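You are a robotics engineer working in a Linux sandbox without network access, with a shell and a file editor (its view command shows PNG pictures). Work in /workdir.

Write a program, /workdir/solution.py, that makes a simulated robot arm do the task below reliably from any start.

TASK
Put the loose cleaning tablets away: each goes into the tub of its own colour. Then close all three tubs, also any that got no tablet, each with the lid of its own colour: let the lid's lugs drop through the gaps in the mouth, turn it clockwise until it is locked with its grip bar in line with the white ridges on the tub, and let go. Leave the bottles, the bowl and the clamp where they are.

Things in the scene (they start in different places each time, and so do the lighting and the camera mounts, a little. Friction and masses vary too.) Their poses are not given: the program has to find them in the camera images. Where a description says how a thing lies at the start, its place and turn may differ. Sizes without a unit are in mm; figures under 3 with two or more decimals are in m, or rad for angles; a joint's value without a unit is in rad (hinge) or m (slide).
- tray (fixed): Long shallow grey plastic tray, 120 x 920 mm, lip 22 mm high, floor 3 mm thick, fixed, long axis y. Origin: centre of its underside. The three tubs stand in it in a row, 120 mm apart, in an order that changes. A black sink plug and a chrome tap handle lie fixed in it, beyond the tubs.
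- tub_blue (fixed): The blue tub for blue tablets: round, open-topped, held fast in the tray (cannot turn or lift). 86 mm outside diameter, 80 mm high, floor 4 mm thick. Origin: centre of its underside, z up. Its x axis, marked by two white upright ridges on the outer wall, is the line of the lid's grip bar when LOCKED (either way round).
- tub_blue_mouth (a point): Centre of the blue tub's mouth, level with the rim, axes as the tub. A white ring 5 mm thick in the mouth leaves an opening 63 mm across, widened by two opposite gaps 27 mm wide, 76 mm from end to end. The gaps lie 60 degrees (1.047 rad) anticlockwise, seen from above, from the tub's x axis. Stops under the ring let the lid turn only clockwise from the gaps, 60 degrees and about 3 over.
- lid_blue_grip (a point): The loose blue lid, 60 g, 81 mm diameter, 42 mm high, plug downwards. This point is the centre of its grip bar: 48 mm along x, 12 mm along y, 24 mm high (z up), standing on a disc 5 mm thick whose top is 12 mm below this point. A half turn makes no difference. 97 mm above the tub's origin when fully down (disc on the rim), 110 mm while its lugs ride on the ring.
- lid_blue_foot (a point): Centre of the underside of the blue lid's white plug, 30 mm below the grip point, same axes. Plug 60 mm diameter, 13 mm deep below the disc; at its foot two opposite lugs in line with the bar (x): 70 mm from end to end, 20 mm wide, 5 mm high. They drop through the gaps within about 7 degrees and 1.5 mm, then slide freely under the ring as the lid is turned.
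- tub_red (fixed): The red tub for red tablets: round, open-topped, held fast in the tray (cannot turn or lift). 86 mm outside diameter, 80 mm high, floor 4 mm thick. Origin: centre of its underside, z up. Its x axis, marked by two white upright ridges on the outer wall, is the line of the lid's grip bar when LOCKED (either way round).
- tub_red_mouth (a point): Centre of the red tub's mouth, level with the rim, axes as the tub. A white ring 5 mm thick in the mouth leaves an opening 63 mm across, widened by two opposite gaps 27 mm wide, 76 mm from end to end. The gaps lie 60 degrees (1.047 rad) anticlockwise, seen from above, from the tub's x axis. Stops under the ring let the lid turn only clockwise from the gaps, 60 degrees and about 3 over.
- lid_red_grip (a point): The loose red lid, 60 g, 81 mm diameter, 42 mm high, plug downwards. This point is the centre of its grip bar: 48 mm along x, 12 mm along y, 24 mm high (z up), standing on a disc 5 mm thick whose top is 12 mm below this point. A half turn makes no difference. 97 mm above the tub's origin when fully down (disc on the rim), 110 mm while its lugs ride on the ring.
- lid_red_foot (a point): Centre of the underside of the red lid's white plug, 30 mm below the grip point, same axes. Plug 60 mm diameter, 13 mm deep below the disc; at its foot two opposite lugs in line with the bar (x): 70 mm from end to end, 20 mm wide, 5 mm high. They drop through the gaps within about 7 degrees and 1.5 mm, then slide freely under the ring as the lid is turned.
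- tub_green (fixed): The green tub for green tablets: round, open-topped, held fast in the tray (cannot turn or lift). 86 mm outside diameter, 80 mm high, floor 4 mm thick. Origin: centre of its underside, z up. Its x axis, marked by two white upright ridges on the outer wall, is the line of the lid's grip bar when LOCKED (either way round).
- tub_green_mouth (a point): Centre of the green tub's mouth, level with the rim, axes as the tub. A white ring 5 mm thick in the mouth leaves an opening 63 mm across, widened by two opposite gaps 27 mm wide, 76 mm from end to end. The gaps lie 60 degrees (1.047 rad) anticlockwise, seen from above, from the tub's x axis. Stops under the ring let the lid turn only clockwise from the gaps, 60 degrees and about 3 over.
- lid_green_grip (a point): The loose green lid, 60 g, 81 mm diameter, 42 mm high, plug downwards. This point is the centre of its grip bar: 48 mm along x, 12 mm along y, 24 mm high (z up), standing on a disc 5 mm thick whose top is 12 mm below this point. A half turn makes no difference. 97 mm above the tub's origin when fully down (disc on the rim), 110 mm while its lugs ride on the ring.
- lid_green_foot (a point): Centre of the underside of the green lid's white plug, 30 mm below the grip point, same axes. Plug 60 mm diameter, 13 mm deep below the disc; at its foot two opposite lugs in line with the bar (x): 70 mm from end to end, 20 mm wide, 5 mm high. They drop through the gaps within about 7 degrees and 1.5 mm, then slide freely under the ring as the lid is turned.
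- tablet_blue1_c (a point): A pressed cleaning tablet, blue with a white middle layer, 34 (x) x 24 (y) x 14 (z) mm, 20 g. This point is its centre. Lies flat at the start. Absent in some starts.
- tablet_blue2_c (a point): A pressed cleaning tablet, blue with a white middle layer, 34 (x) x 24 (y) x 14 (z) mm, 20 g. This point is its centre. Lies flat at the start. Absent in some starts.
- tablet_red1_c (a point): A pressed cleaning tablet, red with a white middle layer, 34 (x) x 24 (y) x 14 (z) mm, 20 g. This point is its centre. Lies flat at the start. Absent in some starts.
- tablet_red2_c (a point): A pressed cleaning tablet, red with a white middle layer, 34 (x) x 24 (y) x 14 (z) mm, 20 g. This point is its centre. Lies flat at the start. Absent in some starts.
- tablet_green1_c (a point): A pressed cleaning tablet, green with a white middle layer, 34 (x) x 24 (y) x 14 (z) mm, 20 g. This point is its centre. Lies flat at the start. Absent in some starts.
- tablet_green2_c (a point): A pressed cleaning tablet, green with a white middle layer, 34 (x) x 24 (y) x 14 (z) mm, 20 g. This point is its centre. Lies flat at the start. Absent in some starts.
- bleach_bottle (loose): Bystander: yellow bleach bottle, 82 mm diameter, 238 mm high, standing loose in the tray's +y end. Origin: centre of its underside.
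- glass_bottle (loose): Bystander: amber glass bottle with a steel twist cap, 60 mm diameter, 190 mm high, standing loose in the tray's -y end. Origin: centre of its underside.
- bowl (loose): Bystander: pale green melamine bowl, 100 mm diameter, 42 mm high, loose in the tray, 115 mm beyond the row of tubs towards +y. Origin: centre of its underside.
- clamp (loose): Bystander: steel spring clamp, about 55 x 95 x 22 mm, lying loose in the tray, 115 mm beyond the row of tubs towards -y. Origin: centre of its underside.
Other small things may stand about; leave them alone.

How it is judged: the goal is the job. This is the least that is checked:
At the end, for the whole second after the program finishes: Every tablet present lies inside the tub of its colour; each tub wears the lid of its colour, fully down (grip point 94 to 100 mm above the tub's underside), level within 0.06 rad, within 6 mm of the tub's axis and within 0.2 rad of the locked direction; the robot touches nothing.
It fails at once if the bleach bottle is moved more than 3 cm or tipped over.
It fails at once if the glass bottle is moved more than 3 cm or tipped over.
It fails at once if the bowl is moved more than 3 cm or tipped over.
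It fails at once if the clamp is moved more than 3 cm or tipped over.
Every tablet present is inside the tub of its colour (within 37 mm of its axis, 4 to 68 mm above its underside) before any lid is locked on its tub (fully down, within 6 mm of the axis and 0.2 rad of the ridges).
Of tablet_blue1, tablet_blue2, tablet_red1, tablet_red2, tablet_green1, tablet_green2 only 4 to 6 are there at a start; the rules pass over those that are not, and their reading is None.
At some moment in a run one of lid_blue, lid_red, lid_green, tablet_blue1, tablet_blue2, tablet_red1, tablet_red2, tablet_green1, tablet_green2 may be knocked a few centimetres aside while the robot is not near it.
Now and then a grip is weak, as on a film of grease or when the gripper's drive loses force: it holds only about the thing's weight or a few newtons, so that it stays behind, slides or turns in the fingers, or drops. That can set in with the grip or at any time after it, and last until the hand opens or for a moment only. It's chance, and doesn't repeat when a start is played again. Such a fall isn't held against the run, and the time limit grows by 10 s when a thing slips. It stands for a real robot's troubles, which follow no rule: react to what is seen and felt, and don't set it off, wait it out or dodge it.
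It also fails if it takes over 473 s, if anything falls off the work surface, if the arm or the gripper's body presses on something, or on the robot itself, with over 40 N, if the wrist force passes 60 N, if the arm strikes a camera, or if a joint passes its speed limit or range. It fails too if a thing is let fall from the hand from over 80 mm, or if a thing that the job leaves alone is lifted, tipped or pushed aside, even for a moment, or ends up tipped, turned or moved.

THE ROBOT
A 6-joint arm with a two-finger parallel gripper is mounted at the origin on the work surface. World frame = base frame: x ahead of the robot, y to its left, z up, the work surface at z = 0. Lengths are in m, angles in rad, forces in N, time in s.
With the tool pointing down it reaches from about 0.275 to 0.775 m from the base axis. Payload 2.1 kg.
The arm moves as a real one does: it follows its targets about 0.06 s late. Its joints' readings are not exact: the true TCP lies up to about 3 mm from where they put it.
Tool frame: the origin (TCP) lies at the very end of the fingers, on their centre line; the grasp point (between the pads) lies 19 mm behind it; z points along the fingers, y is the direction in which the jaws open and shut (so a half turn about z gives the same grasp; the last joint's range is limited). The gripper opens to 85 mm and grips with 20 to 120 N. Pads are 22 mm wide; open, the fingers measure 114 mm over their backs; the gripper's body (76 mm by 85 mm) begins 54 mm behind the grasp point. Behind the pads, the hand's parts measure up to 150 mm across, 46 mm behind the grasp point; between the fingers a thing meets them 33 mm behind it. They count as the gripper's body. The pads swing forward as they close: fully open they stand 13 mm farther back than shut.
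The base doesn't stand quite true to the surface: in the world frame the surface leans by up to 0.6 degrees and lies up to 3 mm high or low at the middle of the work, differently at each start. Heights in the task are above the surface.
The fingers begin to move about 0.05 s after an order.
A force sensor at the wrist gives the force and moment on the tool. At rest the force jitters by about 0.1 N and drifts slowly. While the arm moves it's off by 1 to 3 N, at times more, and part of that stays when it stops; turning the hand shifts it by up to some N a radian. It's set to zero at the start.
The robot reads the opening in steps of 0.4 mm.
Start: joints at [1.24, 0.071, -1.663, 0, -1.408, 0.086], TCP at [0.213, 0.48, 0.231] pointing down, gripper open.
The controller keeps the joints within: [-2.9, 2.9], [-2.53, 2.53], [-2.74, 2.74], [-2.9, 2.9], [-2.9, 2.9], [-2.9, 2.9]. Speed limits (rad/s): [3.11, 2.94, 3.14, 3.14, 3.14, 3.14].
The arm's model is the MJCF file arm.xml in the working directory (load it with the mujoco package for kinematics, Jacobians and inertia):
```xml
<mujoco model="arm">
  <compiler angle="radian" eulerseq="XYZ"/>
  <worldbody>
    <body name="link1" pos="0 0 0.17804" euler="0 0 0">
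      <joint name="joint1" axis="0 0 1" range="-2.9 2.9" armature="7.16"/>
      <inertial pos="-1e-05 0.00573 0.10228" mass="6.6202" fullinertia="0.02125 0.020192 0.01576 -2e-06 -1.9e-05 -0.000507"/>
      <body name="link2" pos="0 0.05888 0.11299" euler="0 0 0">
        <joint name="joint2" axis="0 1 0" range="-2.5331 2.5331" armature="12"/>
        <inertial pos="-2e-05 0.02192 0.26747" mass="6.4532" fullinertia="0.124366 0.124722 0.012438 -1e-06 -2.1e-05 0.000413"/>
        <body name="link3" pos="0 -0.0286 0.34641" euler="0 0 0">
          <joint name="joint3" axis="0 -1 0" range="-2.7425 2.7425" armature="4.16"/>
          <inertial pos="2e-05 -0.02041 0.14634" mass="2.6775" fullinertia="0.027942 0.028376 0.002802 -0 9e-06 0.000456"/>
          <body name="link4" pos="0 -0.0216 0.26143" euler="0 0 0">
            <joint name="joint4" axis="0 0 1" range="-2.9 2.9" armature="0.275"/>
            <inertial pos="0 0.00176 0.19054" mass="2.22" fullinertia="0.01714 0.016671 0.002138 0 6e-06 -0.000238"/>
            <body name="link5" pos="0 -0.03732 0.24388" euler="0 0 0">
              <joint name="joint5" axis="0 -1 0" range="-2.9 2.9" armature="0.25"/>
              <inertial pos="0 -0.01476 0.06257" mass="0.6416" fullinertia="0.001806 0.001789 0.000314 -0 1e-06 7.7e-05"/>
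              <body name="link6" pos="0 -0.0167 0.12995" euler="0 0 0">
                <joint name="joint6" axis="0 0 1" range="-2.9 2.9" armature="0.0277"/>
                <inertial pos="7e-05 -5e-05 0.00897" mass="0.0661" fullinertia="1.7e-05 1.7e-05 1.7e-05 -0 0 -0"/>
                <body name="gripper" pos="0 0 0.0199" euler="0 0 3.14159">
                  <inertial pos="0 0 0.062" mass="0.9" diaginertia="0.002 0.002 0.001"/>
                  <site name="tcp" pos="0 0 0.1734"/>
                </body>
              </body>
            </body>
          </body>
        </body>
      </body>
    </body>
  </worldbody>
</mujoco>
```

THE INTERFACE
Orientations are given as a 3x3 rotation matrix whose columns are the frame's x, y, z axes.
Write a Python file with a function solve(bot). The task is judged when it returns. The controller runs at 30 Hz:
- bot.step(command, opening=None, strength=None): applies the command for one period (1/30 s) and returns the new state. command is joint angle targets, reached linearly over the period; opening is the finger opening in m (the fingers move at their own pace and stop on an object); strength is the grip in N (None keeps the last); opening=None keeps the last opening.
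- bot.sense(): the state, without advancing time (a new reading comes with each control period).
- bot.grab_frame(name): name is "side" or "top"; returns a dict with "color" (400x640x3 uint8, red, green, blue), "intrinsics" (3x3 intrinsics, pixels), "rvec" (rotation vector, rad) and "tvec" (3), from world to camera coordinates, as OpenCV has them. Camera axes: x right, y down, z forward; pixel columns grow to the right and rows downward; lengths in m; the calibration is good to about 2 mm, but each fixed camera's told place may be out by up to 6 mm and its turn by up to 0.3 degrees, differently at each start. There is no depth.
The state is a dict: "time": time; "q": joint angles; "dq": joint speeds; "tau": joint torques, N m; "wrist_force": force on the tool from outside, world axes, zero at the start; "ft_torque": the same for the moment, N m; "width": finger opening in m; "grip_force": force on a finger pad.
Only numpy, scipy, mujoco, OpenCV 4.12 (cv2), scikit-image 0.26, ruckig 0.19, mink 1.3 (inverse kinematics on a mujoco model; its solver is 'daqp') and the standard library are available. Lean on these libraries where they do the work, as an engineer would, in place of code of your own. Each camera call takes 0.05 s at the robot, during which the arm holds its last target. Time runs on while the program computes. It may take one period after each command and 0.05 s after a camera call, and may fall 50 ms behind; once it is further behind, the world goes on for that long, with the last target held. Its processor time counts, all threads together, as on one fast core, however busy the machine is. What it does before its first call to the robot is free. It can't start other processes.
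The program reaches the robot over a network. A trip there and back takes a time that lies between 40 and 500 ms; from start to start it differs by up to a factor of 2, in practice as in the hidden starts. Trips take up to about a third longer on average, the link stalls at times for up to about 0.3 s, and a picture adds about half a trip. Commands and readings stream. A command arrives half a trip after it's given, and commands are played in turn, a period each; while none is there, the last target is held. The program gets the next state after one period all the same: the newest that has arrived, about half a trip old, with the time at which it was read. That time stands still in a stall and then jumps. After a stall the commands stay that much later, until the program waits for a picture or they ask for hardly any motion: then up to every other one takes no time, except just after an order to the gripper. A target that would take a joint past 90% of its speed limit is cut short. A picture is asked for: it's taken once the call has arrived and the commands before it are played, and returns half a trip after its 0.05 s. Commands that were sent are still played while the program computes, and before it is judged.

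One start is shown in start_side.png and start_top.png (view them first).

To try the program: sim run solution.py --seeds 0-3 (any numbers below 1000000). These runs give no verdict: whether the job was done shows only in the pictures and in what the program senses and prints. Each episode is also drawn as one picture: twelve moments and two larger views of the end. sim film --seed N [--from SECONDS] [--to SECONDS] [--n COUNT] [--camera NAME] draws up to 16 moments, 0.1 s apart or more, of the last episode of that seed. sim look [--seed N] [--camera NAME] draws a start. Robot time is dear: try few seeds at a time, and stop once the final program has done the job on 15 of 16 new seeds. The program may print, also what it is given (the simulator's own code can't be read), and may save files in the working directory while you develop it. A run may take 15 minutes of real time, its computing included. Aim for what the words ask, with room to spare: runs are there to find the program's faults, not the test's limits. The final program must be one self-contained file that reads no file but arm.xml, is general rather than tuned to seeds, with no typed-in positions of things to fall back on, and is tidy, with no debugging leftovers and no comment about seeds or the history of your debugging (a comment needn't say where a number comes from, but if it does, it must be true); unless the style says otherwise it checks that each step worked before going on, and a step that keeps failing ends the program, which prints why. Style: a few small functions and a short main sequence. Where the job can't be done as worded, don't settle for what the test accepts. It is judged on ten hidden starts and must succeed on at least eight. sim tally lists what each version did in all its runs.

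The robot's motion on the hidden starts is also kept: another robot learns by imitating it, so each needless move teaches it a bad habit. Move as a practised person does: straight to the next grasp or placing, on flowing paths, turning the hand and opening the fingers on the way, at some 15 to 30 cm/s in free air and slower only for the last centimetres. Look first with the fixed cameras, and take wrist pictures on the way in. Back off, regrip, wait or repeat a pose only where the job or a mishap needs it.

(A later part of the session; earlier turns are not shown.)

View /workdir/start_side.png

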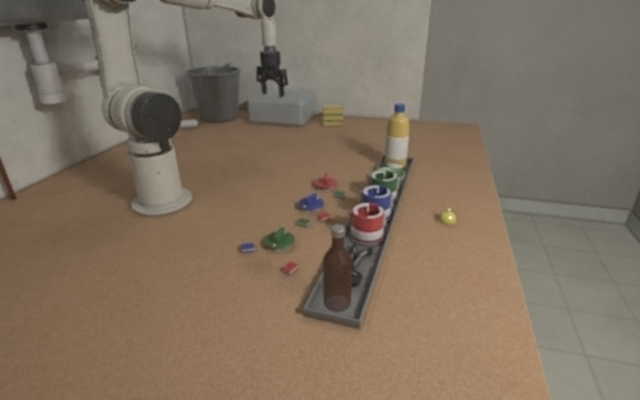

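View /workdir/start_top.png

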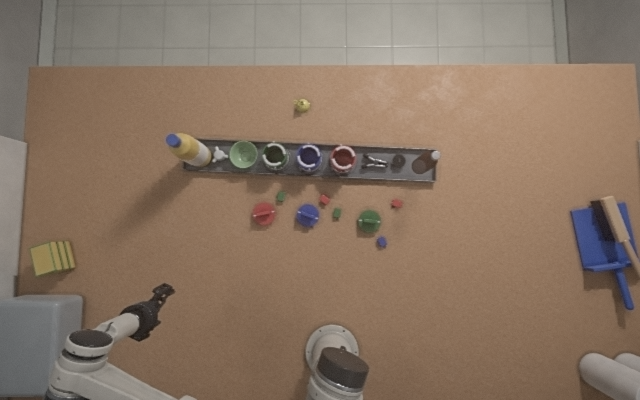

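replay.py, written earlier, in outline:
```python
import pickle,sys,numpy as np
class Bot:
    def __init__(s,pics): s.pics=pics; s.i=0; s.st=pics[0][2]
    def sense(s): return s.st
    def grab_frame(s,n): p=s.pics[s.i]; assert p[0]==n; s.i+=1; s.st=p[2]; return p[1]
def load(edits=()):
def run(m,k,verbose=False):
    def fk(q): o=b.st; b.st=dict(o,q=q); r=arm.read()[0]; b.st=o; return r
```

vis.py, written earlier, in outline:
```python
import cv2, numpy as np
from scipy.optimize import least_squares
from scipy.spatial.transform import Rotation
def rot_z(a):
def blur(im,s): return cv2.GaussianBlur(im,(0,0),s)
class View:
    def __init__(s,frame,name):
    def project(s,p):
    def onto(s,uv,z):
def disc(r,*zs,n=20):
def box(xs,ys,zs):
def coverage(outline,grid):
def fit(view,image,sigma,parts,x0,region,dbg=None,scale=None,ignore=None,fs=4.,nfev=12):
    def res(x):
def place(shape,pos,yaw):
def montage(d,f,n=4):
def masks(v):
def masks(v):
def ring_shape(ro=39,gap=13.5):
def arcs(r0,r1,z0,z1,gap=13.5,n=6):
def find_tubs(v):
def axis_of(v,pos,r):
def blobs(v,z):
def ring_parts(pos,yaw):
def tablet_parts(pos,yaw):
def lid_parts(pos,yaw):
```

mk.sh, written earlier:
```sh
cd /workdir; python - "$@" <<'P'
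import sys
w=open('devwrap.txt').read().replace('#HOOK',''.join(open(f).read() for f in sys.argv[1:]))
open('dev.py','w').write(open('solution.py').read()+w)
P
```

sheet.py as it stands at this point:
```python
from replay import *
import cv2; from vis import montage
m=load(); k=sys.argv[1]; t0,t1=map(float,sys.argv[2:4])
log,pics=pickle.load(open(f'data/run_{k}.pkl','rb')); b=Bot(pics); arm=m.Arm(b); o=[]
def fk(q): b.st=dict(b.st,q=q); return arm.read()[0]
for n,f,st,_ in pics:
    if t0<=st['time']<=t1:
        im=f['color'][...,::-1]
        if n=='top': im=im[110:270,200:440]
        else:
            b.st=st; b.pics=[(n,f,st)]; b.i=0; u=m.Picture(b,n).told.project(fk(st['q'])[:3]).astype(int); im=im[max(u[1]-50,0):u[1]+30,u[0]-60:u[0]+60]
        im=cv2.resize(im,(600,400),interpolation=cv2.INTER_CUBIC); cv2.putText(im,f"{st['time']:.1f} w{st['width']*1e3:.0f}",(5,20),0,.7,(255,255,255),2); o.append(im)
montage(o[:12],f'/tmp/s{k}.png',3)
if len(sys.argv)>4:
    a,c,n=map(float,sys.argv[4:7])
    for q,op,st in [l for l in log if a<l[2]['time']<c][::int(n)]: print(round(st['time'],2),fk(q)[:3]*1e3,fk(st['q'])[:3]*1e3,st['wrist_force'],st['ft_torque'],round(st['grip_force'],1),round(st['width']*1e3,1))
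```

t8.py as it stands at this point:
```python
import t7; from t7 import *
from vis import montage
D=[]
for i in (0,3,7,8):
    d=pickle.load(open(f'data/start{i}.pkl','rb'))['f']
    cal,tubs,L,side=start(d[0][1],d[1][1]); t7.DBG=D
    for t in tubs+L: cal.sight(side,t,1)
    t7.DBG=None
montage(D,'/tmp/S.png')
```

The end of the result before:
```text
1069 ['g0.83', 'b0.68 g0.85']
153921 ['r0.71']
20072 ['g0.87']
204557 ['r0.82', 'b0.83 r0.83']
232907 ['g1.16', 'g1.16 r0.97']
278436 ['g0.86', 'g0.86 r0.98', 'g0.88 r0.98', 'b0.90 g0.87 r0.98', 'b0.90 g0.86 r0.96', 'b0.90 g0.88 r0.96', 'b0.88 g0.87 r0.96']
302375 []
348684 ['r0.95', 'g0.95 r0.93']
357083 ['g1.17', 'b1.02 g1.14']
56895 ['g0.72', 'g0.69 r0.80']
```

```bash
cd /workdir; cat > t19.py <<'E'
from replay import *
m=load(); log,pics=pickle.load(open('data/run_278436.pkl','rb')); b=Bot(pics); sc=m.Scene(m.Arm(b))
for i,(n,fr,st,_) in enumerate(pics):
    if n=='side' and 78<st['time']<80: b.i=i; print('riding',sc.colour_at_rim(m.Picture(b,n),sc.tubs['blue']))
E
python t19.py; sh mk.sh; sim run dev.py --seeds 24,26-31
```

```text
riding 0.258555
seed 24: ran (81.5 s, 1.78 s of it while the program computed)
  peaks (forces smoothed over 0.04 s; joint_speed as a share of its limit): {'wrist_N': 26.22, 'joint_speed': 0.55}
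  printed:
       8.3 blue tablet: done
      16.1 green tablet: done
      22.6 green tablet: done
      30.3 red tablet: done
      37.9 blue tablet: done
      48.9     seat z error -0.8 side force before [0.2  0.45]
      50.5 red lid: done
      61.3     seat z error -0.3 side force before [-0.2   0.63]
      62.9 blue lid: done
      64.4     choose_grasp green lid room 99.4 open 32 hidden True on_tub False
      67.4     WEAK 2.2
      74.6     seat z error -0.5 side force before [-0.23  0.13]
      76.1 green lid: done
      78.3     stand_back .
      79.9     lids down check []
      79.9 the tablets are put away and all three lids are locked
    log 302375
seed 26: ran (89.43 s, 2.12 s of it while the program computed)
  peaks (forces smoothed over 0.04 s; joint_speed as a share of its limit): {'wrist_N': 24.27, 'joint_speed': 0.51}
  printed:
       8.5 blue tablet: done
      16.3 red tablet: done
      23.4 green tablet: done
      30.6 green tablet: done
      37.6 red tablet: done
      46.1 blue tablet: done
      56.5     seat z error -0.3 side force before [-0.    0.27]
      58.1 green lid: done
      59.0     MOVED blue lid 68 mm to [0.45 0.19] False
      68.9     seat z error -0.7 side force before [0.06 0.3 ]
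      70.4 blue lid: done
      82.3     seat z error -1.5 side force before [0.01 0.16]
      83.8 red lid: done
      86.0     stand_back .
      87.8     lids down check []
      87.8 the tablets are put away and all three lids are locked
    log 172113
seed 27: ran (73.39 s, 1.52 s of it while the program computed)
  peaks (forces smoothed over 0.04 s; joint_speed as a share of its limit): {'wrist_N': 32.44, 'joint_speed': 0.51}
  printed:
       8.3 green tablet: done
      15.8 red tablet: done
      23.1 blue tablet: done
      30.1 green tablet: done
      31.1     lid jitter red lid 0.9
      40.9     seat z error -0.2 side force before [-0.33 -0.02]
      42.5 red lid: done
      53.8     seat z error 2.5 side force before [-0.13 -0.1 ]
      55.4 green lid: done
      66.5     seat z error -0.3 side force before [-0.46 -0.06]
      68.0 blue lid: done
      69.8     stand_back .
      71.8     lids down check []
      71.8 the tablets are put away and all three lids are locked
    log 164262
seed 28: ran (87.37 s, 1.82 s of it while the program computed)
  peaks (forces smoothed over 0.04 s; joint_speed as a share of its limit): {'wrist_N': 30.32, 'joint_speed': 0.6}
  printed:
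       8.4 blue tablet: done
      15.3 green tablet: done
      19.4     WEAK 7.0
      21.0 blue tablet: moved, missed or slipped; looking again
      23.0     stand_back .
      26.7     WEAK 1.2
      30.8 red tablet: done
      38.4 green tablet: done
      45.8 blue tablet: done
      56.5     seat z error -0.8 side force before [-0.37 -0.24]
      58.0 blue lid: done
      68.7     seat z error 0.1 side force before [ 0.46 -1.57]
      70.2 green lid: done
      80.5     seat z error 0.2 side force before [ 0.35 -2.59]
      82.0 red lid: done
      84.2     stand_back .
      85.8     lids down check []
      85.8 the tablets are put away and all three lids are locked
    log 298050
seed 29: ran (78.67 s, 1.4 s of it while the program computed)
  peaks (forces smoothed over 0.04 s; joint_speed as a share of its limit): {'wrist_N': 26.39, 'joint_speed': 0.49}
  printed:
       9.1 red tablet: done
      16.4 green tablet: done
      24.1 blue tablet: done
      32.9 green tablet: done
      44.1     seat z error 0.7 side force before [-0.24 -0.36]
      45.6 red lid: done
      50.8     WEAK 3.0
      59.0     seat z error 0.8 side force before [ 0.27 -0.56]
      60.5 green lid: done
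      62.3     choose_grasp blue lid room 75.8 open 32 hidden True on_tub False
      71.4     seat z error 0.3 side force before [ 0.5  -0.12]
      72.9 blue lid: done
      75.1     stand_back .
      77.0     lids down check []
      77.0 the tablets are put away and all three lids are locked
    log 466713
seed 30: ran (81.79 s, 1.81 s of it while the program computed)
  peaks (forces smoothed over 0.04 s; joint_speed as a share of its limit): {'wrist_N': 27.35, 'joint_speed': 0.46}
  printed:
       8.3 red tablet: done
      14.9 blue tablet: done
      22.4 blue tablet: done
      29.9 red tablet: done
      37.7 green tablet: done
      49.2     seat z error -0.6 side force before [0.15 0.36]
      50.8 red lid: done
      62.0     seat z error -0.8 side force before [0.02 0.39]
      63.6 green lid: done
      65.1     choose_grasp blue lid room 150.4 open 32 hidden True on_tub False
      74.7     seat z error -0.2 side force before [0.32 0.62]
      76.3 blue lid: done
      78.5     stand_back .
      80.2     lids down check []
      80.2 the tablets are put away and all three lids are locked
    log 269655
seed 31: ran (83.91 s, 1.44 s of it while the program computed)
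  peaks (forces smoothed over 0.04 s; joint_speed as a share of its limit): {'wrist_N': 28.75, 'joint_speed': 0.52}
  printed:
       5.6     WEAK 0.7
      10.6 green tablet: done
      12.5     choose_grasp blue tablet room 28.2 open 42 hidden True on_tub False
      18.6 blue tablet: done
      25.9 red tablet: done
      33.1 green tablet: done
      37.9     WEAK 5.5
      39.7 blue lid: moved, missed or slipped; looking again
      41.1     stand_back .
      51.3     seat z error -0.9 side force before [-0.18 -0.64]
      52.9 blue lid: done
      63.9     seat z error -0.1 side force before [-0.27 -0.56]
      65.4 green lid: done
      67.3     choose_grasp red lid room 44.2 open 32 hidden True on_tub False
      76.8     seat z error -0.2 side force before [-0.34 -0.89]
      78.4 red lid: done
      80.4     stand_back .
      82.3     lids down check []
      82.3 the tablets are put away and all three lids are locked
    log 71267
seed 24 drawn, picture: /workdir/pics/film_33_24.png
seed 26 drawn, picture: /workdir/pics/film_33_26.png
seed 27 drawn, picture: /workdir/pics/film_33_27.png
seed 28 drawn, picture: /workdir/pics/film_33_28.png
seed 29 drawn, picture: /workdir/pics/film_33_29.png
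seed 30 drawn, picture: /workdir/pics/film_33_30.png
seed 31 drawn, picture: /workdir/pics/film_33_31.png
7 run
```

```bash
cd /workdir; cat > t20.py <<'E'
from replay import *
import cv2; from vis import montage
m=load(); o=[]
for k in (302375,172113,164262,298050,466713,269655,71267):
    log,pics=pickle.load(open(f'data/run_{k}.pkl','rb')); b=Bot(pics); sc=m.Scene(m.Arm(b))
    u=sc.cal.tub_pixels[1].astype(int); v=sc.cal.cameras['side'].project(sc.cal.point(sc.cal.tub_pixels[1],.083)).astype(int)
    a=cv2.resize(pics[-2][1]['color'][u[1]-25:u[1]+25,u[0]-55:u[0]+55,::-1],(550,250),interpolation=cv2.INTER_CUBIC)
    c=cv2.resize(pics[-1][1]['color'][v[1]-35:v[1]+45,v[0]-40:v[0]+40,::-1],(250,250),interpolation=cv2.INTER_CUBIC); o.append(np.hstack([a,c]))
    print(k,[round(np.degrees(m.half_turn(l.yaw-t.yaw+m.LOCK_TURN)),1) for t in sc.tubs.values() for l in [sc.lid_on(m.Picture(Bot([pics[-2]]),'top'),t)]])
log,pics=pickle.load(open('data/run_269655.pkl','rb')); b=Bot(pics); arm=m.Arm(b)
def fk(q): b.st=dict(b.st,q=q); return arm.read()[0]
P=np.array([fk(l[2]['q']) for l in log]); T=np.array([l[2]['time'] for l in log]); C=np.array([fk(l[0]) for l in log]); V=np.r_[0,np.linalg.norm(np.diff(C[:,:3],axis=0),axis=1)*30]
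im=np.full((500,1600,3),255,np.uint8)
pl=lambda x,y,c:cv2.polylines(im,[np.c_[x,y].astype(np.int32)],0,c,1,cv2.LINE_AA)
pl(T*13,240-V*600,(0,0,200)); pl(T*13,490-P[:,2]*1000,(200,0,0)); pl(1330-P[:,1]*550,480-P[:,0]*600,(0,120,0))
montage(o,'/tmp/S.png',2); cv2.imwrite('/tmp/S.png',np.vstack([cv2.imread('/tmp/S.png'),im]))
E
python t20.py
```

View /tmp/S.png

```bash
cd /workdir; cat solution.py | sed -n '1,420p'
```

```text
302375 [np.float64(0.4), np.float64(0.7), np.float64(-0.5)]
172113 [np.float64(0.0), np.float64(-0.2), np.float64(0.2)]
164262 [np.float64(0.0), np.float64(-0.3), np.float64(-0.2)]
298050 [np.float64(0.7), np.float64(-0.4), np.float64(0.4)]
466713 [np.float64(-0.2), np.float64(-0.3), np.float64(0.1)]
269655 [np.float64(0.4), np.float64(1.1), np.float64(0.3)]
71267 [np.float64(-1.0), np.float64(-0.3), np.float64(0.1)]
```

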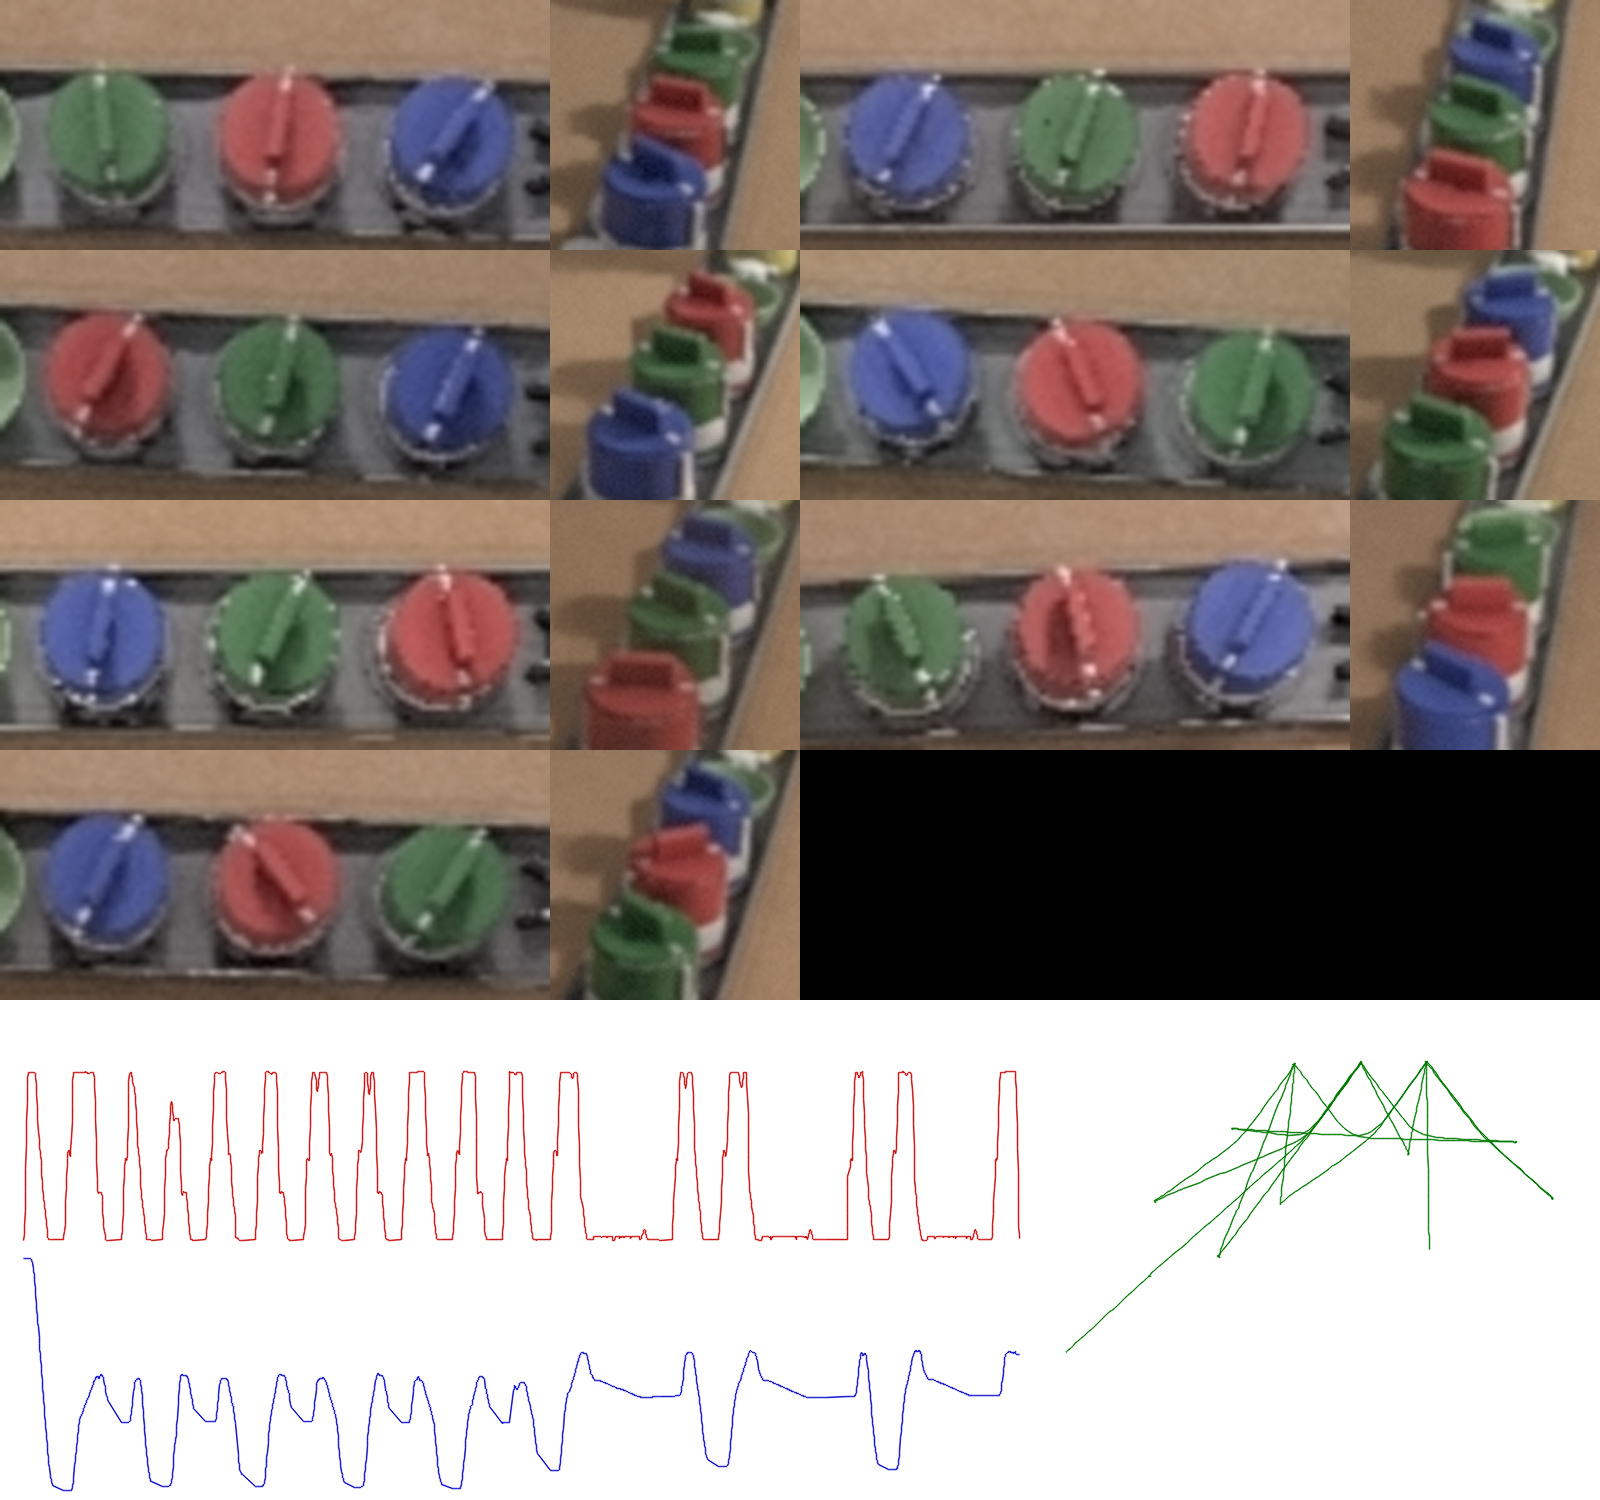

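```text
"""Put the loose tablets into the tubs of their colour, then lock a lid on every tub.

The top camera finds the things. The side camera sees the same things and the
hand, which ties both cameras and the work surface to the arm's own readings.
A pose is (x, y, z, yaw) with the tool pointing down.
"""
from collections import Counter, deque
from dataclasses import dataclass
from itertools import product

import cv2
import mink
import mujoco
import numpy as np
from scipy.optimize import approx_fprime, least_squares

cv2.setNumThreads(1)

MM = 1e-3
COLOURS = ("red", "green", "blue")
# Height above the work surface of the face by which a thing is located.
HEIGHT = {"tub": 83 * MM, "lid": 18 * MM, "tablet": 14 * MM}
SEATED_LID = 88 * MM  # top of the disc; PLUG higher while the lugs ride on the ring
PLUG = 13 * MM
TUB_PITCH = 120 * MM
LOCK_TURN = np.pi / 3
REACH = (0.25, 0.80)
MID_REACH = 0.55
LUMA_BLUR = {"top": 0.55, "side": 0.9}  # pixels
CHROMA_BLUR = 1.65


class Failure(Exception):
    """A step that cannot be done or keeps failing."""


def rot_z(angle):
    c, s = np.cos(angle), np.sin(angle)
    return np.array([[c, -s, 0], [s, c, 0], [0, 0, 1]])


def half_turn(angle):
    """The angle, brought into [-pi/2, pi/2) by half turns."""
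    return (angle + np.pi / 2) % np.pi - np.pi / 2


def blur(image, sigma):
    return cv2.GaussianBlur(image, (0, 0), sigma)


# ---------------------------------------------------------------- shapes
# A shape is a list of (layer, convex solids) in mm, painted in order. Each entry
# covers the overlap of its solids; each layer has one colour; layer 0 is the background.

def disc(radius, *heights):
    angles = np.arange(20) * np.pi / 10
    return np.array([[1.008 * radius * np.cos(a), 1.008 * radius * np.sin(a), z]
                     for z in heights for a in angles])


def box(xs, ys, zs):
    return np.array([[x, y, z] for x in xs for y in ys for z in zs], float)


def sector(radius, start, stop):
    angles = np.linspace(start, stop, 5)
    return np.r_[np.c_[radius * np.cos(angles), radius * np.sin(angles), -np.ones(5)], [[0, 0, -1]]]


def link(a, b, radius, half_a, half_b):
    """A rounded bar between two (y, z) pivots, with a half width in x at each."""
    return np.array([[side * half, p[0] + radius * np.cos(t), p[1] + radius * np.sin(t)]
                     for side in (-1, 1) for p, half in ((a, half_a), (b, half_b))
                     for t in np.arange(8) * np.pi / 4])


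def hand_shape(opening):
    """The gripper's body and finger linkages, z up from the TCP."""
    half = opening / MM / 2
    swing = np.arcsin((half - 5.75) / 57.5)
    inner, driver = np.array([13.2, 101.7]), np.array([30.6, 107.7])
    wrist = inner + 57.5 * np.array([np.sin(swing), -np.cos(swing)])
    heel = wrist + [17.7, 5.2]
    knuckle = driver + rot_z(swing - 0.7)[:2, :2] @ [31.5, 1.2]
    finger = [link(inner, wrist, 5.7, 19.4, 11.8), link(driver, knuckle, 4.9, 4.2, 4.2),
              link(knuckle, heel, 6.2, 11.9, 11.9), link(wrist, heel, 5.5, 7.2, 7.2),
              np.r_[box((-9.6, 9.6), (half, half + 7.3), [wrist[1] - 44.5]),
                    box((-8.2, 8.2), (half, half + 14.7), [wrist[1]])]]
    palm = np.r_[box((-8, 8), (-17.6, 17.6), [71.6]), box((-8, 8), (-37.3, 37.3), (97, 125))]
    solids = [part * [1, side, 1] for part in finger for side in (1, -1)]
    return [(1, [solid]) for solid in solids + [palm, disc(36.2, 127.4, 163)]]


GAPS = box((-42, 42), (-14.5, 14.5), [0])
MOUTH = [(1, [disc(43, 0, -8)]), (2, [disc(43, 0)]), (3, [disc(39, 0)]),  # x along the gaps
         (4, [disc(31.5, 0)]), (5, [disc(31.5, 0), disc(31.5, -5)]), (6, [disc(39, 0), GAPS]),
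         (5, [disc(28, 0), disc(31.5, -5)])]
MARKS_AND_BAR = [(1, [box((26, 38), (-2, 2), [0])]), (2, [box((-38, -26), (-2, 2), [0])]),
                 (3, [box((-24, 24), (-6, 6), (0, 24))]), (4, [box((-24, 24), (-6, 6), [24])])]
LID = [(5, [disc(40.5, 0, -5)]), (6, [disc(40.5, 0)])] + MARKS_AND_BAR
LID_TOP = [(0, [disc(39, 0)])] + MARKS_AND_BAR
# Every sector has its own colour, so that a shadow on the disc does not move its centre.
LID_RIM = [(4 + k, [sector(40.6, (k - 0.6) * np.pi / 4, (k + 0.6) * np.pi / 4)]) for k in range(8)]
LID_RIM += [(3, [disc(26, 0)])] + MARKS_AND_BAR[:2]
TABLET = [(1, [box((-17, 17), (-12, 12), (-14, 0))]), (2, [box((-17, 17), (-12, 12), [0])])]


# ---------------------------------------------------------------- pictures

@dataclass
class Camera:
    intrinsics: np.ndarray
    rotation: np.ndarray
    eye: np.ndarray

    def project(self, points):
        p = (points - self.eye) @ (self.intrinsics @ self.rotation).T
        return p[..., :2] / p[..., 2:]

    def back_project(self, pixel, height, surface):
        """Where a pixel's ray is `height` above the plane z = surface . (x, y, 1)."""
        pixel = np.asarray(pixel, float)
        ray = np.insert(pixel, 2, 1, axis=-1) @ np.linalg.inv(self.intrinsics @ self.rotation).T
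        normal = np.array([-surface[0], -surface[1], 1])
        return self.eye + ray * np.asarray((height + surface[2] - self.eye @ normal) / (ray @ normal))[..., None]


class Picture:
    """A frame split into linear brightness, hue, and tint (colour less that of the surface)."""

    def __init__(self, bot, name):
        frame = bot.grab_frame(name)
        rotation = cv2.Rodrigues(np.array(frame["rvec"], float))[0]
        self.name = name
        self.told = Camera(np.array(frame["intrinsics"], float), rotation, -rotation.T @ np.ravel(frame["tvec"]))
        ycc = cv2.cvtColor(frame["color"].astype(np.float32), cv2.COLOR_RGB2YCrCb)
        soft = blur(ycc[..., 0], 1.5)[..., None] + 1
        hue = ycc[..., 1:] / soft
        self.hue = hue - np.median(hue[100:300:4, 120:520:4], axis=(0, 1))
        self.tint = self.hue * soft
        self.light = 140 * (ycc[..., 0] / 140) ** 2.2
        red, purple = self.hue[..., 0], self.hue.sum(2)  # both the surface and greys have no purple
        self.masks = {"red": (purple > 0.09) & (red > 0.09),
                      "green": (purple < -0.06) & (red < -0.04),
                      "blue": (purple > 0.1) & (red < 0)}
        self.coloured = np.any(list(self.masks.values()), axis=0)


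def coverage(outline, grid):
    """How much of each pixel of the grid the convex hull of the outline covers."""
    hull = outline[cv2.convexHull(outline.astype(np.float32), returnPoints=False).ravel()]
    edges = np.roll(hull, -1, 0) - hull
    normals = edges[:, ::-1] * [-1, 1] / (np.hypot(*edges.T)[:, None] + 1e-9)
    return np.clip((normals @ grid - (normals * hull).sum(1)[:, None]).min(0) + 0.5, 0, 1)


def grow(mask, pixels):
    kernel = cv2.getStructuringElement(cv2.MORPH_ELLIPSE, (2 * pixels + 1,) * 2)
    return cv2.dilate(mask.astype(np.uint8), kernel) > 0


def fit_shape(camera, image, sigma, shape, pose, margin=0, search=0, turn=False, ignore=None, backdrop=None):
    """Shift, and if asked turn, a blurred drawing of the shape until it matches the image.

    Pixels within `margin` of the drawing count, except those in `ignore`. The layers' colours are
    fitted too. Returns the pixel of the shape's origin, its yaw and the share left unexplained.
    """
    def outlines(x):
        turned = rot_z(pose[3] + (0.1 * x[2] if turn else 0)).T * MM
        return [(layer, [camera.project(s @ turned + pose[:3]) + x[:2] for s in solids]) for layer, solids in shape]

    def draw(x):
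        layers = np.zeros((1 + max(layer for layer, _ in shape), rows.size))
        layers[0] = 1
        for layer, parts in outlines(x):
            cover = np.prod([coverage(part, grid) for part in parts], axis=0)
            layers *= 1 - cover
            layers[layer] += cover
        return blur(layers.T.reshape(*rows.shape, -1), sigma)

    def compare(layers, inside, shift):
        """The misfit to the image under a whole-pixel shift, and the image's own variation."""
        at = ((rows[inside] + shift[1]).clip(0, image.shape[0] - 1), (cols[inside] + shift[0]).clip(0, image.shape[1] - 1))
        layers, data = layers[inside], image[at].reshape(inside.sum(), -1)
        if backdrop is not None:
            layers[:, 0] *= backdrop[at] / 100
        keep = np.ones(len(data), bool) if ignore is None else ~ignore[at]
        layers, data = layers[keep], data[keep]
        colours = np.linalg.solve(layers.T @ layers + 1e-3 * np.eye(layers.shape[1]), layers.T @ data)
        return (layers @ colours - data).ravel(), (data - data.sum(0) / max(len(data), 1)).ravel()

    def misfit(x):
        return compare(draw(x), inside, coarse)[0]

    def explained(shift):
        error, variation = compare(first, inside, shift)
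        return variation @ variation - error @ error

    start = np.zeros(2 + turn)
    parts = [parts[0] for _, parts in outlines(start)]
    low, high = np.vstack(parts).min(0).astype(int) - margin - 3, np.vstack(parts).max(0).astype(int) + margin + 5
    rows, cols = np.mgrid[low[1]:high[1], low[0]:high[0]]
    grid = np.array([cols.ravel(), rows.ravel()], float)
    inside = grow(np.max([coverage(part, grid) for part in parts], axis=0).reshape(rows.shape) > 0.5, margin)
    first = draw(start)
    coarse = max(((u, v) for u in range(-search, search + 1) for v in range(-search, search + 1)), key=explained)
    error, variation = compare(first, inside, coarse)
    if len(error) < 30:
        return camera.project(pose[:3]), pose[3], 1.0
    fit = least_squares(misfit, start, lambda x: approx_fprime(x, misfit, 0.03), loss="soft_l1",
                        f_scale=0.2 * variation.std() + 0.1, ftol=2e-3, xtol=1e-2, max_nfev=8)
    yaw = pose[3] + (0.1 * fit.x[2] if turn else 0)
    return camera.project(pose[:3]) + coarse + fit.x[:2], yaw, fit.fun @ fit.fun / (variation @ variation + 1)


def around(picture, camera, centre, radius):
    """Directions over a half turn, and the brightness at both ends of each on a level circle."""
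    angles = np.arange(72) * np.pi / 36
    pixels = camera.project(centre + radius * np.c_[np.cos(angles), np.sin(angles), 0 * angles])[None]
    light = cv2.remap(picture.light, pixels.astype(np.float32), None, cv2.INTER_LINEAR)
    return angles[:36], light.reshape(2, 36)


# ---------------------------------------------------------------- finding things

@dataclass(eq=False)
class Thing:
    kind: str  # "tub", "lid" or "tablet"
    colour: str
    pixel: np.ndarray  # of its centre in the top camera
    yaw: float  # of a tub's gaps, a lid's bar or a tablet's length
    hidden: bool = False  # under the arm in the latest picture
    on_tub: bool = False

    @property
    def name(self):
        return f"{self.colour} {self.kind}"

    @property
    def height(self):
        return SEATED_LID if self.on_tub else HEIGHT[self.kind]


def find_tubs(picture):
    """The three best white rings around a dark middle, told apart by the hue of that middle."""
    camera, flat = picture.told, np.zeros(3)
    radius = np.hypot(*np.mgrid[-13:14, -13:14]) * (camera.eye[2] - HEIGHT["tub"]) / camera.intrinsics[0, 0] / MM
    ring, hole = (mask / mask.sum() for mask in (abs(radius - 35) < 4, radius < 27))
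    ahead = silhouette(camera, box((0.3, REACH[1]), (-0.6, 0.6), [HEIGHT["tub"]]))
    score, peaks = cv2.filter2D(picture.light, -1, ring - hole) * ahead, []
    for _ in COLOURS:
        peaks.append(cv2.minMaxLoc(score)[3])
        cv2.circle(score, peaks[-1], 25, 0, -1)
    red, blue = np.array([cv2.getRectSubPix(channel, (9, 9), peak).mean()
                          for channel in cv2.split(picture.hue) for peak in peaks]).reshape(2, 3)
    order = {"red": red.argmax(), "green": (red + blue).argmin(), "blue": blue.argmax()}
    centres = camera.back_project(peaks, HEIGHT["tub"], flat)
    pitches = np.linalg.norm(np.diff(centres[centres[:, 1].argsort()], axis=0), axis=1)
    if len(set(order.values())) < 3 or abs(pitches - TUB_PITCH).max() > 8 * MM:
        raise Failure("cannot find the row of three tubs")
    tubs = {}
    for colour, index in order.items():
        angles, light = around(picture, camera, centres[index], 35 * MM)
        pose = np.r_[centres[index], np.angle(-light.sum(0) @ np.exp(2j * angles)) / 2]
        pixel, gaps, _ = fit_shape(camera, picture.light, LUMA_BLUR["top"], MOUTH, pose, turn=True)
        tubs[colour] = Thing("tub", colour, pixel, gaps)
    return tubs


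def measure_lid(picture, camera, centre, ignore):
    """The centre's pixel from the disc's outline, and the bar's direction from the white marks."""
    angles, light = around(picture, camera, centre, 32 * MM)
    pose = np.r_[centre, angles[(light.min(0) + light.mean(0)).argmax()]]
    pose[3] = fit_shape(camera, picture.light, LUMA_BLUR["top"], LID_TOP, pose, turn=True)[1]
    return fit_shape(camera, picture.tint, CHROMA_BLUR, LID_RIM, pose, margin=4, ignore=ignore)[0], pose[3]


def find_loose(picture, skip):
    """The lids and tablets within reach, thickest patch of colour first, except those that touch `skip`."""
    camera, things = picture.told, []
    for colour in COLOURS:
        patches = cv2.connectedComponents(picture.masks[colour].astype(np.uint8))[1]
        left = (picture.masks[colour] & ~np.isin(patches, np.unique(patches[skip]))).astype(np.uint8)
        while True:
            depth = cv2.distanceTransform(left, cv2.DIST_L2, 5)
            _, thickness, _, peak = cv2.minMaxLoc(depth)
            if thickness < 1.9:
                break
            kind, radius = ("lid", 15) if thickness > 7.5 else ("tablet", 8)
            own = cv2.circle(np.zeros_like(left), peak, radius, 1, -1) & left
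            left = cv2.circle(left, peak, radius, 0, -1)
            pixel, axes = cv2.PCACompute(np.argwhere(own)[:, ::-1].astype(float), None)
            centre, ahead = camera.back_project([pixel[0], pixel[0] + axes[0]], HEIGHT[kind], np.zeros(3))
            if not REACH[0] < np.hypot(*centre[:2]) < REACH[1]:
                continue
            others = grow(picture.coloured & ~grow(own, 1), 2)
            if kind == "lid":
                pixel, yaw = measure_lid(picture, camera, centre, others)
            else:
                pose = np.r_[centre, np.arctan2(*(ahead - centre)[1::-1])]
                pixel, yaw, _ = fit_shape(camera, picture.tint, CHROMA_BLUR, TABLET, pose, 4, turn=True, ignore=others)
            things.append(Thing(kind, colour, pixel, yaw))
    return things


class Calibration:
    """Corrections to both cameras, the work surface and the arm's readings, fitted to all that was seen."""

    # Expected sizes: each camera's shift and turn, the surface's slopes and height, the arm's error.
    PRIOR = np.array(([3 * MM] * 3 + [0.0025] * 3) * 2 + [0.005, 0.005, 3 * MM] + [1.5 * MM, 1.5 * MM, 0.003])

    def __init__(self, top, side, tubs):
        self.told = {"top": top.told, "side": side.told}
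        self.tub_pixels = np.array(sorted((tub.pixel for tub in tubs), key=lambda pixel: pixel[0]))
        self.pairs = []  # (top pixel, height, side pixel, accuracy in pixels)
        self.hands = []  # (camera name, TCP as read, pixel, accuracy in pixels)
        self.apply(np.zeros(len(self.PRIOR)))

    def apply(self, x):
        self.x, self.cameras = x, {}
        *cameras, surface, self.arm_error = np.split(x * self.PRIOR, [6, 12, 15])
        for (name, told), error in zip(self.told.items(), cameras):
            self.cameras[name] = Camera(told.intrinsics, told.rotation @ cv2.Rodrigues(error[3:])[0], told.eye + error[:3])
        self.surface = surface - [0, 0, MID_REACH * surface[0]]

    def offset(self, point):
        """The true TCP less the one read, from a radial, a sideways and a sagging error."""
        radius = np.hypot(*point[:2])
        return rot_z(np.arctan2(point[1], point[0])) @ (self.arm_error * [1, 1, radius - MID_REACH])

    def point(self, pixel, height):
        return self.cameras["top"].back_project(pixel, height, self.surface)

    def xy(self, thing):
        return self.point(thing.pixel, thing.height)[:2]

    def pose(self, xy, height, yaw):
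        """The pose to command so that the TCP gets to xy, at a height above the surface."""
        point = np.r_[xy, self.surface @ np.r_[xy, 1] + height]
        return np.r_[point - self.offset(point), yaw]

    def residuals(self, x):
        self.apply(x)
        top, heights, side, accuracy = map(np.array, zip(*self.pairs))
        pairs = (self.cameras["side"].project(self.point(top, heights)) - side) / accuracy[:, None]
        hands = [(self.cameras[name].project(tcp + self.offset(tcp)) - pixel) / accuracy
                 for name, tcp, pixel, accuracy in self.hands]
        ends = self.point(self.tub_pixels[[0, 2]], HEIGHT["tub"])
        row = (np.linalg.norm(ends[0] - ends[1]) - 2 * TUB_PITCH) / (0.25 * MM)
        return np.r_[x, row, pairs.ravel(), np.ravel(hands)]

    def solve(self):
        self.apply(least_squares(self.residuals, self.x, loss="soft_l1", f_scale=1.5, ftol=1e-3, max_nfev=12).x)
        if abs(self.x).max() > 6:
            raise Failure("the cameras and the arm do not agree on where things are")

    def sight(self, side, thing, search):
        """The thing's pixel in the side picture, and the share left unexplained."""
        pose = np.r_[self.point(thing.pixel, thing.height), thing.yaw]
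        if thing.kind == "tub":
            fit = fit_shape(self.cameras["side"], side.light, LUMA_BLUR["side"], MOUTH, pose, search=search)
        else:
            others = grow(np.any([side.masks[c] for c in COLOURS if c != thing.colour], axis=0), 2)
            fit = fit_shape(self.cameras["side"], side.tint, CHROMA_BLUR, LID if thing.kind == "lid" else TABLET,
                            pose, margin=3, search=search, ignore=others)
        return fit[0], fit[2]

    def add_things(self, side, things, search):
        for thing in things:
            pixel, error = self.sight(side, thing, search)
            if error < 0.3:
                self.pairs.append((thing.pixel, thing.height, pixel, 0.12 if thing.kind == "tub" else 0.3))
        if not self.pairs:
            raise Failure("the side camera does not see the tubs")
        self.solve()

    def add_hand(self, picture, pose, opening, backdrop, search, accuracy):
        camera = self.cameras[picture.name]
        true = pose + np.r_[self.offset(pose), 0]
        wrist = silhouette(camera, disc(38, 165, 300) * MM + true[:3])
        ignore = wrist | grow(picture.coloured, 1)
        pixel, _, error = fit_shape(camera, picture.light, LUMA_BLUR[picture.name], hand_shape(opening), true,
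                                    margin=3, search=search, ignore=ignore, backdrop=backdrop)
        if error < 0.25:
            self.hands.append((picture.name, pose[:3], pixel, accuracy))
            self.solve()


def silhouette(camera, points):
    hull = cv2.convexHull(camera.project(points).round().astype(np.int32))
    return cv2.fillConvexPoly(np.zeros((400, 640), np.uint8), hull, 1) > 0


class Scene:
    """Where the tubs and the things still to be moved are, kept up to date from the top camera."""

    def __init__(self, arm):
        self.arm = arm
        top, self.side = Picture(arm.bot, "top"), Picture(arm.bot, "side")
        self.tubs = find_tubs(top)
        self.cal = Calibration(top, self.side, self.tubs.values())
        self.cal.add_things(self.side, self.tubs.values(), search=4)
        from_tray_on = self.outline([self.in_tray(along, out, 0) for along in (-0.7, 0.7) for out in (0.065, -0.5)])
        self.fixtures = grow((top.coloured | (top.hue.sum(2) < -0.03) | (top.hue[..., 0] > 0.05)) & from_tray_on, 1)
        for tub in self.tubs.values():
            self.fixtures |= self.outline(disc(47, 0, 100) * MM + np.r_[self.cal.xy(tub), 0])
        self.ring_light = {colour: self.mouth_light(top, tub) for colour, tub in self.tubs.items()}
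        self.loose = find_loose(top, self.fixtures | self.arm_mask())
        self.aim = np.array([-1.3, 0.7]) * MM  # where the mouths are felt, less where they are seen
        self.turned = set()  # colours whose lid was felt to lock
        self.locked = {}  # the lids that were then seen in line with the ridges
        if sorted(thing.colour for thing in self.loose if thing.kind == "lid") != sorted(COLOURS):
            raise Failure("cannot find one lid of each colour")
        self.cal.add_things(self.side, self.loose, search=1)
        for picture in (top, self.side):
            backdrop = cv2.morphologyEx(blur(picture.light, 1), cv2.MORPH_CLOSE, np.ones((41, 41)))
            self.cal.add_hand(picture, *arm.read(), backdrop, search=4, accuracy=0.5)

    def tray_axes(self):
        """The middle tub, and as rows the directions along the tray (+y) and out of it towards the robot."""
```

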